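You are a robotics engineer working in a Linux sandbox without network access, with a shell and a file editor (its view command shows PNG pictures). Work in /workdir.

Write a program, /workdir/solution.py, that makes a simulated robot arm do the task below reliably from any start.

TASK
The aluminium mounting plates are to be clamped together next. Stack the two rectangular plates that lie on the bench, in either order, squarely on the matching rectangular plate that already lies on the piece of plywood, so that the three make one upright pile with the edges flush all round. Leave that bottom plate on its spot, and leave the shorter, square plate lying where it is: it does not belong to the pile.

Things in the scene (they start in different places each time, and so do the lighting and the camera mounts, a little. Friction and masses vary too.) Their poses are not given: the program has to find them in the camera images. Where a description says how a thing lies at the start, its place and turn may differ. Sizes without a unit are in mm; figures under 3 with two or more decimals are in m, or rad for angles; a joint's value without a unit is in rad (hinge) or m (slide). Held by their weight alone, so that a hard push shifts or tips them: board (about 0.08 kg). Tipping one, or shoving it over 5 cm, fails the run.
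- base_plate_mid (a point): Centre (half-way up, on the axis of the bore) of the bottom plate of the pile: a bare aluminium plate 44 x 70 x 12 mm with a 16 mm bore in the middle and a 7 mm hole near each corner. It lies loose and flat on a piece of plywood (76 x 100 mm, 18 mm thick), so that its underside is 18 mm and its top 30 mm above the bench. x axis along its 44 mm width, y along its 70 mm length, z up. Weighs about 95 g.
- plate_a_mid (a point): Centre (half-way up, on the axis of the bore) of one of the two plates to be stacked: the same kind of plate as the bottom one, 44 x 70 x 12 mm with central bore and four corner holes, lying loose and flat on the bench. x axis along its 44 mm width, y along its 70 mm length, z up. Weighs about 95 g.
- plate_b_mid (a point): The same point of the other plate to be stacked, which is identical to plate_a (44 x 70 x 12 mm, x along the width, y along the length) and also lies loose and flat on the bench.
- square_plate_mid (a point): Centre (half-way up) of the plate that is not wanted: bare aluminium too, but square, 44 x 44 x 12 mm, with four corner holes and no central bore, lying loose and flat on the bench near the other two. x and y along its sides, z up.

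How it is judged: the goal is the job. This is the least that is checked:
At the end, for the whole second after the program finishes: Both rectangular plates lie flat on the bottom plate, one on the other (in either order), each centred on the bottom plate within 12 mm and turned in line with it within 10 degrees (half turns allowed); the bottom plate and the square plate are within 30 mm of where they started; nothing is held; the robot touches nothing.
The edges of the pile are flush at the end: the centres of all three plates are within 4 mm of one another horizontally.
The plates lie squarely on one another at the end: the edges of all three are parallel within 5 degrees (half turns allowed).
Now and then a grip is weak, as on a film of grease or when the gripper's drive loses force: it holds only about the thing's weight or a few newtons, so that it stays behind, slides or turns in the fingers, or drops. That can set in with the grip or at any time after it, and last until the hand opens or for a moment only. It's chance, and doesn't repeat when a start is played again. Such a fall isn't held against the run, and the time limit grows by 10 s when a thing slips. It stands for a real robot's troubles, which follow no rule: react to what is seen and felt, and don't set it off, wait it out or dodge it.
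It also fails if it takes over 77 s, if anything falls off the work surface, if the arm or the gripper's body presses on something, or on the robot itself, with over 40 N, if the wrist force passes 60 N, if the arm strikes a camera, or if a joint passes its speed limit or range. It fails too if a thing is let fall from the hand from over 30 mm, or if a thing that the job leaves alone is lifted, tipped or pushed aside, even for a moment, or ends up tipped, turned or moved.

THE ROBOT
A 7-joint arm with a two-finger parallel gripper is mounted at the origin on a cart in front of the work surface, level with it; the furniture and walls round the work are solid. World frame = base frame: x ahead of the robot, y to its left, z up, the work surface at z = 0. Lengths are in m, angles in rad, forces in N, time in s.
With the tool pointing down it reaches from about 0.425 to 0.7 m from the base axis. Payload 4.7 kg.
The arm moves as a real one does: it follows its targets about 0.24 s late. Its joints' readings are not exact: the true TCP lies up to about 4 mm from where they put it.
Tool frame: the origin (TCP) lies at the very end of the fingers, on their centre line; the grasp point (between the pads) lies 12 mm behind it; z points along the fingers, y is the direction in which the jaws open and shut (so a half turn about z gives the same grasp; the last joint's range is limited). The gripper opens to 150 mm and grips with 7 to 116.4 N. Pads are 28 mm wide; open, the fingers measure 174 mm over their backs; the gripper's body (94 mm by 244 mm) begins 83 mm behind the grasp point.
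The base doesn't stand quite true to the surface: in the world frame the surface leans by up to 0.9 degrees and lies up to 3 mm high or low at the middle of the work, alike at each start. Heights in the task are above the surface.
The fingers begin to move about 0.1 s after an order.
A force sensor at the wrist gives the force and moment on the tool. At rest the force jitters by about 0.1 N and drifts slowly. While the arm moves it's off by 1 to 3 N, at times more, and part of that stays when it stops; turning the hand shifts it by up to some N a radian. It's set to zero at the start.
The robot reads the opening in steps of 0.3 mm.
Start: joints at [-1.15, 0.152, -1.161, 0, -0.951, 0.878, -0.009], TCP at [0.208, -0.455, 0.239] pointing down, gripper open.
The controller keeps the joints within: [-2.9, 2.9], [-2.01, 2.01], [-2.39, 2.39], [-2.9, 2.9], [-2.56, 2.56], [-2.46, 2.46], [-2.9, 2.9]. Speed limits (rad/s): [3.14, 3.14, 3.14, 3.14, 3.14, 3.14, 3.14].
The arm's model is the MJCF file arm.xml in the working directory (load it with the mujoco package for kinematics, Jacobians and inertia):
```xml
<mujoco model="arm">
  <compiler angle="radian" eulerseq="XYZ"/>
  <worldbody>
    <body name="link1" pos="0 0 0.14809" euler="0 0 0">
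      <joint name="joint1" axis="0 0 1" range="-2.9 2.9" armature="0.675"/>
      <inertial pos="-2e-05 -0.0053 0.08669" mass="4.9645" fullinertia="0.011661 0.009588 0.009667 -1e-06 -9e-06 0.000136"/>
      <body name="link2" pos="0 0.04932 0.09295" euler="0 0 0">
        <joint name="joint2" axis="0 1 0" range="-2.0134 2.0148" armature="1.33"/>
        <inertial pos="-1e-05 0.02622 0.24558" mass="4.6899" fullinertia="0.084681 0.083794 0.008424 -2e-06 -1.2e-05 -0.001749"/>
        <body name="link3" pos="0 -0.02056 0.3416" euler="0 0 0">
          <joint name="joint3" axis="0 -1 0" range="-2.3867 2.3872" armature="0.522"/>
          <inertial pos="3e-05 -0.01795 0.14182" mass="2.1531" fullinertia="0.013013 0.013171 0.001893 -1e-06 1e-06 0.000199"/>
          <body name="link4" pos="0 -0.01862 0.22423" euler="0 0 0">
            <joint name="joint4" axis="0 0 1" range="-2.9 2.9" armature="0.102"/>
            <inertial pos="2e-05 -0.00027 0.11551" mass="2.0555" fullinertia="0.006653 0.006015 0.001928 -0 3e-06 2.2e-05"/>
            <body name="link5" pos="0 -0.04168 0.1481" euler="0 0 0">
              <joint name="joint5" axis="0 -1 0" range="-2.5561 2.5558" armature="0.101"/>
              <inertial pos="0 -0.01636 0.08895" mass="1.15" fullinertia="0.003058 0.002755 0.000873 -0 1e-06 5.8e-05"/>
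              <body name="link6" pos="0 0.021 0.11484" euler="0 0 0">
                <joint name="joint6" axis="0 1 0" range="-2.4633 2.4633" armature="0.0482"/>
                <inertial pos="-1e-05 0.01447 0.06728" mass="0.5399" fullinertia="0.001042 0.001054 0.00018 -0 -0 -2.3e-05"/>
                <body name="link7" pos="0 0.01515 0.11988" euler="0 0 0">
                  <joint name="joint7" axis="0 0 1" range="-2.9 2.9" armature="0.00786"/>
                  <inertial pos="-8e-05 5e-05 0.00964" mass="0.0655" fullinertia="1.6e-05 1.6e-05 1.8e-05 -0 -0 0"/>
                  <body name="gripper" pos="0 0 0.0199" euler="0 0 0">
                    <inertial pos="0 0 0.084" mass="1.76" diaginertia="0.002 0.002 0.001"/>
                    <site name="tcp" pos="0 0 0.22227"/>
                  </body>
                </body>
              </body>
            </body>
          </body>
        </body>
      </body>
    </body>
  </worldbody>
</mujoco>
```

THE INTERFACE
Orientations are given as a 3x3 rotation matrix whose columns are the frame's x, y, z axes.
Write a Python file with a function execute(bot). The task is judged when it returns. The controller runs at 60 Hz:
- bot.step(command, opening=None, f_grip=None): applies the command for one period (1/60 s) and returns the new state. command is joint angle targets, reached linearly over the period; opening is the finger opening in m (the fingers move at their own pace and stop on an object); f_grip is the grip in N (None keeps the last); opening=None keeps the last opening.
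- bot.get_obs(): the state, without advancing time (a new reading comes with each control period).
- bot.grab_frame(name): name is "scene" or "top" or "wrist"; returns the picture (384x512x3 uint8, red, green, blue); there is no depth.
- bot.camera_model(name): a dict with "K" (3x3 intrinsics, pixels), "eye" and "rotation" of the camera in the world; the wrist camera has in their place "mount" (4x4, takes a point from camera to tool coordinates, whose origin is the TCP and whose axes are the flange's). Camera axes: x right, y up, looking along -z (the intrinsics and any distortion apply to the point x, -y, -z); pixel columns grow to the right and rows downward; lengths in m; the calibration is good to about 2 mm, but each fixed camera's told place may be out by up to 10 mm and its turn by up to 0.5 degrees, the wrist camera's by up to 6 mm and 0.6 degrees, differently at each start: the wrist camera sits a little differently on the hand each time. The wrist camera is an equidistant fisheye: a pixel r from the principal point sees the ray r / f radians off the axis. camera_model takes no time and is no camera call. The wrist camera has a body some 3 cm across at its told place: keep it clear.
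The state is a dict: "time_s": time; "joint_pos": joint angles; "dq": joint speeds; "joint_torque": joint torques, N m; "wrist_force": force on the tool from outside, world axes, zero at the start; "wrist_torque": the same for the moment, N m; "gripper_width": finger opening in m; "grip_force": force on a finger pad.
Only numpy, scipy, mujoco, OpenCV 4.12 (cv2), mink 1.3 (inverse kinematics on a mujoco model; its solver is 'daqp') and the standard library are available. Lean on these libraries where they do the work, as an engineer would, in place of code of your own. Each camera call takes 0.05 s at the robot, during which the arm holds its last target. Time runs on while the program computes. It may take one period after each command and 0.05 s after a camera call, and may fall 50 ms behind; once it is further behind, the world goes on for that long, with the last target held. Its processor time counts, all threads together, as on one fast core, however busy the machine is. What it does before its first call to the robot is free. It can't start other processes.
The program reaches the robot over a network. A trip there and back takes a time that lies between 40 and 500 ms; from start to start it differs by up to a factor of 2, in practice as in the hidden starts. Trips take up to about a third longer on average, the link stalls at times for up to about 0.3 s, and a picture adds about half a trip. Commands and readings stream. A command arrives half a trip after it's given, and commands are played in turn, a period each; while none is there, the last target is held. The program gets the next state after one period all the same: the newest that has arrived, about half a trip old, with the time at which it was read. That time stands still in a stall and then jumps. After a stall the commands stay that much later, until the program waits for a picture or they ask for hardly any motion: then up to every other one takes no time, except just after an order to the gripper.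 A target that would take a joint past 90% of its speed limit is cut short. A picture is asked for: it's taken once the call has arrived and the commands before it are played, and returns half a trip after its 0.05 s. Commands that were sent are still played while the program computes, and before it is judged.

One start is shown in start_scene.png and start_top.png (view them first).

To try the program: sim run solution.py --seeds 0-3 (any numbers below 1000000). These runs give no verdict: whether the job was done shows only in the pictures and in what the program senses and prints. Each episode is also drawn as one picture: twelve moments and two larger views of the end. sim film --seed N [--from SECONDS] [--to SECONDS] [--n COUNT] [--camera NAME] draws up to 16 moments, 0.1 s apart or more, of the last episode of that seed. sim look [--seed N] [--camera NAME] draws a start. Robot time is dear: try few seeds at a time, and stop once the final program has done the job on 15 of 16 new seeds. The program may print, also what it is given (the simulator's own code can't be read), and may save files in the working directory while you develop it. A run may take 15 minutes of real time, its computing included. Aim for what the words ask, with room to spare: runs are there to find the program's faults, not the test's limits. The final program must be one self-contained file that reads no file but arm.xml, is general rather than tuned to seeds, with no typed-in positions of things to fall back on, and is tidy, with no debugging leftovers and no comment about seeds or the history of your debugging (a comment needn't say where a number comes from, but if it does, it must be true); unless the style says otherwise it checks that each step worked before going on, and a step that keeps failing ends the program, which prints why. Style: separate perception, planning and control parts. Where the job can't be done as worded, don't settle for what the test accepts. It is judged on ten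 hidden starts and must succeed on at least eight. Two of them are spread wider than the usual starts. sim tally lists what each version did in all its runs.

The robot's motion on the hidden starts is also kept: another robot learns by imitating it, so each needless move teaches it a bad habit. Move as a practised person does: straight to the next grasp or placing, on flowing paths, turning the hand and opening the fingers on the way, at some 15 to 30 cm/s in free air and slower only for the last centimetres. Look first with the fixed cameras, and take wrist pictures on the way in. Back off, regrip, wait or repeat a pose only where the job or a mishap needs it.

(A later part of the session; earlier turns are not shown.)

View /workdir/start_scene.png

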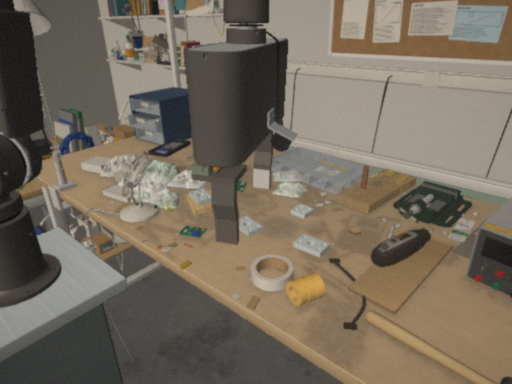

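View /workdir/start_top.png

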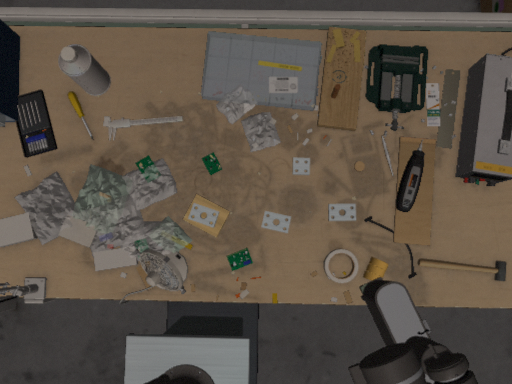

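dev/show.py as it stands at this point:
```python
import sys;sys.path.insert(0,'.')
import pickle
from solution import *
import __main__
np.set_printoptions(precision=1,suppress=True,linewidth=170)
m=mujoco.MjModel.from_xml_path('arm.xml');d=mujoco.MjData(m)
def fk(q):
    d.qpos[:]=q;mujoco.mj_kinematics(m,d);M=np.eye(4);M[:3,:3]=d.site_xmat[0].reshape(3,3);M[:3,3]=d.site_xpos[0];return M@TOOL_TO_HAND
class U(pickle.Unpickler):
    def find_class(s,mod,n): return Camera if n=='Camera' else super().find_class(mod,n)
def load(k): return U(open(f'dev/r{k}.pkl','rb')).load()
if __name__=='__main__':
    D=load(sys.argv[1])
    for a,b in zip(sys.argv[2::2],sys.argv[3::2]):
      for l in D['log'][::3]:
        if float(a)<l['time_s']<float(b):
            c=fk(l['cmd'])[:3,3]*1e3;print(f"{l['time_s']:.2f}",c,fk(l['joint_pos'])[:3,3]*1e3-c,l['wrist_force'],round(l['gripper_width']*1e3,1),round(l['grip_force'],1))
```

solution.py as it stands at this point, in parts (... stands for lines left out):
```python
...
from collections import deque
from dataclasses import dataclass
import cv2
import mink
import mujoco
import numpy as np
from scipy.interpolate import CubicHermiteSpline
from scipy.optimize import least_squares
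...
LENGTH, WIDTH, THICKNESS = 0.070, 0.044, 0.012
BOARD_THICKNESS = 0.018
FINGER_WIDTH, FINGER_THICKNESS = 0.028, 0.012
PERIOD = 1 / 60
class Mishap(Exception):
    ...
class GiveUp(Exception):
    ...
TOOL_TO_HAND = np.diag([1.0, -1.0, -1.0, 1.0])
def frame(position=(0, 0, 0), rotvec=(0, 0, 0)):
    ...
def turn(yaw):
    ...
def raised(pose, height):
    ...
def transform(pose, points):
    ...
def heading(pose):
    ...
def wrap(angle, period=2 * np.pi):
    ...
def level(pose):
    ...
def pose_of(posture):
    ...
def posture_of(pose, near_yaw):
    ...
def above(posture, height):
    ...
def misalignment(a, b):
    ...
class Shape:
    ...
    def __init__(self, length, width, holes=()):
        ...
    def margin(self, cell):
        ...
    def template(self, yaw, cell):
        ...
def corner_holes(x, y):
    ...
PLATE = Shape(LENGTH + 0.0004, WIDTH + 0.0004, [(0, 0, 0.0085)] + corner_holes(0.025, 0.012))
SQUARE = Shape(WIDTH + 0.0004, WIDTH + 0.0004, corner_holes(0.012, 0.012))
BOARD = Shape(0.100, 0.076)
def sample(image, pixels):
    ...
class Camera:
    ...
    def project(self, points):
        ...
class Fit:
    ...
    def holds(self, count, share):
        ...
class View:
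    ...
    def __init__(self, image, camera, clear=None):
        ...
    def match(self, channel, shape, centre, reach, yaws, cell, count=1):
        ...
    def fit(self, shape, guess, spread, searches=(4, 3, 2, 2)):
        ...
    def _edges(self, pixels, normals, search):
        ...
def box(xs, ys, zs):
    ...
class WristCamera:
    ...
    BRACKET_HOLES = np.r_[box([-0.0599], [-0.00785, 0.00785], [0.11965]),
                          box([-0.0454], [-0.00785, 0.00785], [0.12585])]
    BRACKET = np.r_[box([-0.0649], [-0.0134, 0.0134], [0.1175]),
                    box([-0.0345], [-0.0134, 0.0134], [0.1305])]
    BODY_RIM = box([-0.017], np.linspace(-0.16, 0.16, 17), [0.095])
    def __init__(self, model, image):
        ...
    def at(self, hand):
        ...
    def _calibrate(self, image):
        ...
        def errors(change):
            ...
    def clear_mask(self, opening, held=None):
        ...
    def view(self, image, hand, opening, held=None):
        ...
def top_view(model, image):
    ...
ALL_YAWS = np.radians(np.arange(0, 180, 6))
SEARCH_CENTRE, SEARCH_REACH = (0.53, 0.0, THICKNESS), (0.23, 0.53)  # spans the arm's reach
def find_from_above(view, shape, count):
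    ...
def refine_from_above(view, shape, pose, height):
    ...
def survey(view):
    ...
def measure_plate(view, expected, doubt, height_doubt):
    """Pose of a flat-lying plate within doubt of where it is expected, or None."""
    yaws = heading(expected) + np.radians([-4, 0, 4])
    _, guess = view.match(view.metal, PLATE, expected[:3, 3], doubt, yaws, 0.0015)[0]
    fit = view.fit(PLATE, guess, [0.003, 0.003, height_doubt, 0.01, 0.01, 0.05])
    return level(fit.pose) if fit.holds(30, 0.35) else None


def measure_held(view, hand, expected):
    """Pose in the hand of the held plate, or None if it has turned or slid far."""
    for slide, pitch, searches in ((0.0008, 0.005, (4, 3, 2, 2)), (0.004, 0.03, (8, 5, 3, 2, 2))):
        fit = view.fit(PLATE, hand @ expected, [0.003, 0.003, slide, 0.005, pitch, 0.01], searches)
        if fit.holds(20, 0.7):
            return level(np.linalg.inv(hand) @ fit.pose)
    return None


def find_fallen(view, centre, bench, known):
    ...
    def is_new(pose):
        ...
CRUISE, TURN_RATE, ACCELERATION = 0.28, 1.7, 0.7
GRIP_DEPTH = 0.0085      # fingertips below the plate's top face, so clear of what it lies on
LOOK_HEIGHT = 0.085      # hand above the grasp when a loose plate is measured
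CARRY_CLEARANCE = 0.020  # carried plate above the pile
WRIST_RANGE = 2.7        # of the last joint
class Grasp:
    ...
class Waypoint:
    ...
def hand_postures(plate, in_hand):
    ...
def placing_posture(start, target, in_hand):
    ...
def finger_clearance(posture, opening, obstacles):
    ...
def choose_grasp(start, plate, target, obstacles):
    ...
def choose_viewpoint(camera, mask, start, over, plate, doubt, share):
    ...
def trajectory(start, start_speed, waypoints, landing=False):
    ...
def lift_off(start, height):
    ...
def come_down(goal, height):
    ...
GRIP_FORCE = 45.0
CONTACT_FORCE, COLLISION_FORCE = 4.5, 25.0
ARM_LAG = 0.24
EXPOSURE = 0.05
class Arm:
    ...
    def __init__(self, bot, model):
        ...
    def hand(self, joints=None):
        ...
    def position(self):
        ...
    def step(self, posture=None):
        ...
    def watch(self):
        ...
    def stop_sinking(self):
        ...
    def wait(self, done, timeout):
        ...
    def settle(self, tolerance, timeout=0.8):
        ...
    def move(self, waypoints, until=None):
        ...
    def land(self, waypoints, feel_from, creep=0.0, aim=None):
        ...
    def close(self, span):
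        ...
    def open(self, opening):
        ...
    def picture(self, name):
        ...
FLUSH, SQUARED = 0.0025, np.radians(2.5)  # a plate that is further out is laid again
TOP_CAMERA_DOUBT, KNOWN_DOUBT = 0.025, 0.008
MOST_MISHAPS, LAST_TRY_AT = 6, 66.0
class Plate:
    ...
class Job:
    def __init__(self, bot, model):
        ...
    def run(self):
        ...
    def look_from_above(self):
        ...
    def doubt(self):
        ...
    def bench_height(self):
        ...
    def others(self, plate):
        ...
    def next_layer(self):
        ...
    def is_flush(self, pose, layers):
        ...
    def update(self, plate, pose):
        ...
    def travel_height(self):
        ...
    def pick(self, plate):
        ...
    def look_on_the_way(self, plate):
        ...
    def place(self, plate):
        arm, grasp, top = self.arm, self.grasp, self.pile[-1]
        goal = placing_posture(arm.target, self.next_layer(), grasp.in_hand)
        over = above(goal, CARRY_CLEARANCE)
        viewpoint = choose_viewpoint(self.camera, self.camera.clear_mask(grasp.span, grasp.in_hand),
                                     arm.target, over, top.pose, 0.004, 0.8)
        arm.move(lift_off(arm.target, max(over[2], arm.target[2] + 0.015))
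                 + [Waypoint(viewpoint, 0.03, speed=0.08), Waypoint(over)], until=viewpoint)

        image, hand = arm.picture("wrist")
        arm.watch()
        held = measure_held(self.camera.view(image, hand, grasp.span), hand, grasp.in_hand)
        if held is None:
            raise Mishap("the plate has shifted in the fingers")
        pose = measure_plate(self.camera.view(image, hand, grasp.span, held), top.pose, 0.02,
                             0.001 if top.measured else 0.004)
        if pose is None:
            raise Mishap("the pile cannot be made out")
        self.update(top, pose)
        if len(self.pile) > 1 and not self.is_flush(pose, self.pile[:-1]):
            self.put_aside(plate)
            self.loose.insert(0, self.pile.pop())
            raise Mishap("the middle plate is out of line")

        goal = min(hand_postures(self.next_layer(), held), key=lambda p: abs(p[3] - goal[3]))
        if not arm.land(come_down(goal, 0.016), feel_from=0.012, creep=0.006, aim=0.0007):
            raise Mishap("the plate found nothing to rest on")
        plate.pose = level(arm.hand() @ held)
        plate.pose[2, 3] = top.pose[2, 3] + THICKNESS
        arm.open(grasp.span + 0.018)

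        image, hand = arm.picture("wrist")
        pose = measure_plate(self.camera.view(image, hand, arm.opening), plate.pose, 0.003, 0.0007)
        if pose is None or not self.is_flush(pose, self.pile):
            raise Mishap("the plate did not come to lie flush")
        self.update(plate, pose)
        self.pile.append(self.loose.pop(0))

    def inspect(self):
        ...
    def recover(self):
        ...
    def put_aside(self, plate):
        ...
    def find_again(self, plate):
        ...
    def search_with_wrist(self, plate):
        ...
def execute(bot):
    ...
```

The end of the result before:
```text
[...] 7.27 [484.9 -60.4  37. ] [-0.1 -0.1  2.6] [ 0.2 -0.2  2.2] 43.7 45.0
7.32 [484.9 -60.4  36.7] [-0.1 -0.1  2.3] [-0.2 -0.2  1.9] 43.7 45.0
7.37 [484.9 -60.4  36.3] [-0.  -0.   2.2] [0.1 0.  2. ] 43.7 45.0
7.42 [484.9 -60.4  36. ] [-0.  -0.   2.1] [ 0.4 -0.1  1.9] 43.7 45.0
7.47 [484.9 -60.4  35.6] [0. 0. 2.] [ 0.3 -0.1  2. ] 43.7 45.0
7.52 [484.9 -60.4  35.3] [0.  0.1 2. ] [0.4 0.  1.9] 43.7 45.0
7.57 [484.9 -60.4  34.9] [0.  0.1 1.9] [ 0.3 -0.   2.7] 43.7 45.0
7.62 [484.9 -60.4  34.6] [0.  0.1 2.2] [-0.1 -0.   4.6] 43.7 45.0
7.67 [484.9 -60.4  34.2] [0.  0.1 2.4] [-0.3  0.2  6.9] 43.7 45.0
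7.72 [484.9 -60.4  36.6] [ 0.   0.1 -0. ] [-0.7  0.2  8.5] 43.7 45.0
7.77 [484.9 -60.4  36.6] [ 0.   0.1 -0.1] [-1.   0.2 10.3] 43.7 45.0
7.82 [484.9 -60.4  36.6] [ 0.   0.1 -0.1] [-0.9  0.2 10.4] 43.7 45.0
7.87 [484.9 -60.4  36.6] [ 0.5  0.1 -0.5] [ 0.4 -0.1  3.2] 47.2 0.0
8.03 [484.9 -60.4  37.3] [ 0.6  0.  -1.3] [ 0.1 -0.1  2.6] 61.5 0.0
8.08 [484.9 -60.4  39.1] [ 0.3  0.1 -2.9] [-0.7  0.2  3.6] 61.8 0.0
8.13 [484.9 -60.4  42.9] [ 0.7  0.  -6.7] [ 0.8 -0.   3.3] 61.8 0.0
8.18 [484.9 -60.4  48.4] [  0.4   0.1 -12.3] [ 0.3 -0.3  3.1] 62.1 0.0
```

```bash
cd /workdir; cat > dev/ov.py <<'E'
from show import *
def tile(D,e,sc=3.2):
    name,k,cam,clear,a,r=e;im=D['im'][k]['im'][...,::-1].copy()
    if r is None: P=a[0]@a[1] if name=='measure_held' else a[0]
    else: P=a[0]@r if name=='measure_held' else r
    if np.shape(P)!=(4,4): return np.zeros((int(150*sc),int(150*sc),3),np.uint8)
    uv=cam.project(transform(P,PLATE.points));c=np.clip(np.rint(uv.mean(0)).astype(int)-75,0,[362,234])
    o=cv2.resize(im[c[1]:c[1]+150,c[0]:c[0]+150],None,fx=sc,fy=sc,interpolation=cv2.INTER_CUBIC)
    for u,ok in zip(uv,sample(clear.astype(np.float32),uv[None])[0]):
        if ok>.99:cv2.circle(o,tuple(np.rint(((u-c+.5)*sc-.5)*8).astype(int)),8,(0,0,255) if r is None else (0,200,0),-1,cv2.LINE_AA,3)
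    cv2.putText(o,f"{name} {D['im'][k]['post']['time_s']:.1f}",(3,16),0,.6,(255,0,0),2);return o
if __name__=='__main__':
    T=[]
    for k in sys.argv[1:]:
        D=load(k);T+=[tile(D,e) for e in D['ev']]
    while len(T)%4:T.append(T[0]*0)
    cv2.imwrite('m0.png',np.vstack([np.hstack(T[i:i+4]) for i in range(0,len(T),4)]))
E
python dev/ov.py 489; python - <<'E'
import sys;sys.path.insert(0,'dev')
from show import *
for k in(489,9722):
    D=load(k)
    for p in D['im']:
        a,b=p['pre'],p['post'];v=lambda s:(fk(s['joint_pos']+s['dq']*.001)-fk(s['joint_pos']))[:3,3]*1e6
        print(p['n'],round(a['time_s'],3),round(b['time_s']-a['time_s'],4),v(a),v(b),(fk(b['joint_pos'])-fk(a['joint_pos']))[:3,3]*1e3/(b['time_s']-a['time_s']))
E
```

View /workdir/m0.png

```text
wrist 0.0 0.1 [-0.3  6.6 19.3] [ -2.7   2.5 -33.8] [ 3.  -6.7  9. ]
top 0.1 0.1167 [ -2.7   2.5 -33.8] [ 3.8 -9.2 -2.4] [ 1.3 -2.5  5.4]
wrist 1.85 0.1167 [ 137.5   51.8 -123.4] [159.9  11.  -96.2] [ 148.1   29.9 -101.3]
wrist 5.933 0.1167 [ -7.6  98.3 -16.4] [ 10.5 154.   -8.7] [  3.4 137.2 -13.4]
wrist 7.883 0.1167 [  1.9  -0.6 -11.6] [  1.   -1.3 -11.1] [ 2.  -0.3  2.5]
wrist 9.183 0.1167 [  65.9 -217.5  -11.5] [132.5 -98.  -37.5] [  90.2 -167.5  -23. ]
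wrist 12.2 0.1167 [-64.2  75.1  -3.1] [-78.7  66.6 -20.5] [-64.7  64.4 -14.4]
wrist 14.283 0.1167 [ -7.2   2.1 -15. ] [ 10.5  -2.3 -12.9] [ 2.2 -0.3  3. ]
wrist 15.35 0.125 [-36.5  -0.   -0.9] [-13.1  -0.9  -2.1] [-19.2  -1.7  -0.1]
top 17.475 0.125 [ -60.4 -189.6   21.6] [ 21.4 -52.2   3.3] [   0.6 -112.9   13.2]
wrist 0.0 0.1 [-0.3  6.5 19.6] [ -2.4   2.7 -34.2] [ 3.1 -6.6  9.1]
top 0.1 0.1333 [ -2.4   2.7 -34.2] [ -1.1   4.8 -18.8] [ 1.3 -2.5  3.2]
wrist 2.067 0.125 [161.7  -9.2 -71.8] [181.5  15.  -99.6] [176.8  -1.4 -82.2]
wrist 2.192 0.125 [181.5  15.  -99.6] [129.5  23.8 -34.9] [147.7  27.9 -75.1]
wrist 2.317 0.125 [129.5  23.8 -34.9] [ 30.7 -21.7  -4.4] [ 98.5  17.5 -13.4]
wrist 6.208 0.1334 [-40.4  75.2 -16.7] [-42.3  91.5  -8.3] [-43.   75.3 -11.9]
wrist 7.908 0.125 [  4.6   0.7 -14.6] [-11.8  -0.6 -10. ] [-4.9 -2.8  0.7]
wrist 9.983 0.125 [  -0.8 -142.4  -47.2] [ -17.5 -167.   -78. ] [  -6.2 -165.1  -66.7]
wrist 10.108 0.125 [ -17.5 -167.   -78. ] [ -23.1 -167.7  -39.6] [ -16.2 -169.2  -62.4]
wrist 10.233 0.1334 [ -23.1 -167.7  -39.6] [ 55.3  40.  -15.3] [ 13.5 -72.  -24.4]
wrist 13.867 0.125 [ -7.5 102.4 -13.8] [ -8.9 145.  -10.8] [-11.5 129.3 -14.3]
wrist 21.592 0.125 [ 3.  26.8 31.1] [-11.3 -11.2  11.2] [-10.3  -2.1  19. ]
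wrist 25.767 0.1333 [ -8.8 107.3 -14.4] [ -7.7 143.8  -9.5] [-10.5 134.  -13.6]
wrist 25.9 0.125 [ -7.7 143.8  -9.5] [  8.2 120.2  -4.9] [  1.4 131.4  -7.1]
wrist 27.308 0.125 [  5.3  -0.9 -18.9] [ -1.3  -1.  -13.5] [ 1.  -0.2  0.8]
wrist 28.317 0.125 [ -5.  -19.7  25.8] [-6.1 -7.7  8.2] [ -6.7 -13.1  16.1]
top 30.358 0.1334 [ -69.4 -240.6   19.7] [  6.3 -54.4   3.4] [ -19.4 -136.3   17.1]
top 30.492 0.125 [  6.3 -54.4   3.4] [-10.6 -34.   -3. ] [ 12.7 -30.   -3. ]
```

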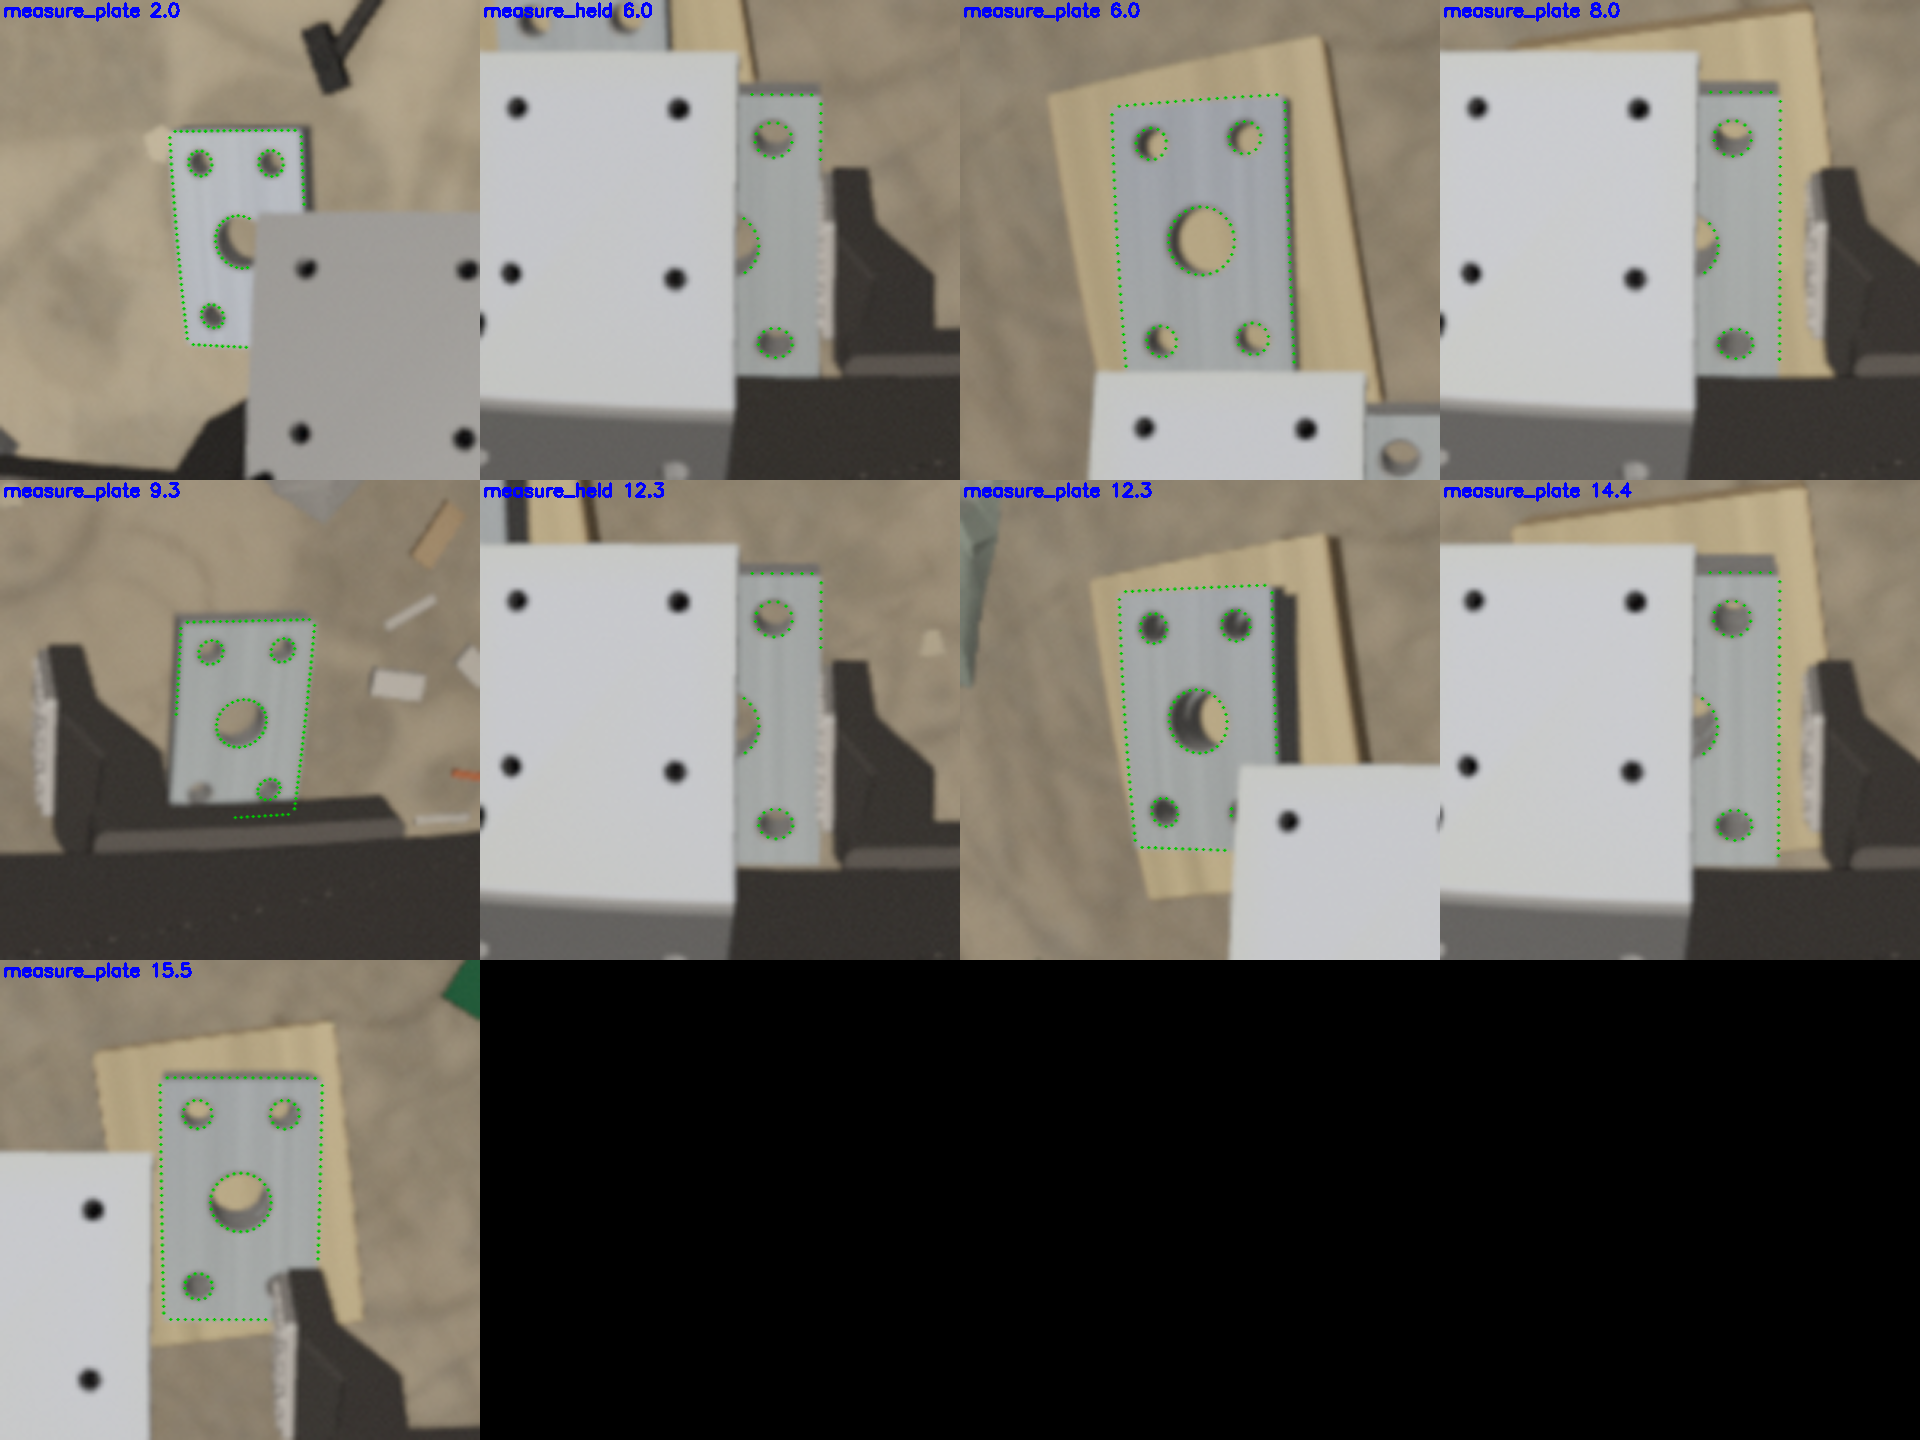

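```bash
cd /workdir; cat > dev/pl.py <<'E'
from show import *
D=load(sys.argv[1]);L=D['log'][:D.get('end')];t=np.array([l['time_s'] for l in L]);q=np.array([l['joint_pos'] for l in L]);c=np.array([l['cmd'] for l in L])
t0,t1=(float(x) for x in sys.argv[2:4]);im=np.full((1400,1900,3),255,np.uint8);X=(t-t0)/(t1-t0)*1900
def pl(y,row,sc,col):
    cv2.line(im,(0,row),(1900,row),(200,200,200));cv2.polylines(im,[np.c_[X,row-y*sc].astype(np.int32)],False,col,1,cv2.LINE_AA)
dt=np.maximum(np.gradient(t),1/60)
for j in range(7):
    pl(np.array([l['dq'][j] for l in L]),80+j*150,130 if j<6 else 50,(0,0,0));pl(np.r_[0,np.diff(c[:,j])]*60,80+j*150,130 if j<6 else 50,(0,160,255))
P=np.array([fk(x)[:3,3] for x in q]);C=np.array([fk(x)[:3,3] for x in c])
pl(np.linalg.norm(np.gradient(P,axis=0),axis=1)/dt,1370,800,(0,0,255));pl(np.r_[0,np.linalg.norm(np.diff(C,axis=0),axis=1)]*60,1370,800,(0,160,255));pl(P[:,2],1370,1500,(255,0,0))
for p in D['im']:x=int((p['pre']['time_s']-t0)/(t1-t0)*1900);cv2.line(im,(x,0),(x,1400),(0,200,0))
for s in range(int(t0),int(t1)+1):cv2.putText(im,str(s),(int((s-t0)/(t1-t0)*1900),1395),0,.5,(0,0,0))
cv2.imwrite('m0.png',im)
E
python dev/pl.py 489 0 15.5
```

View /workdir/m0.png

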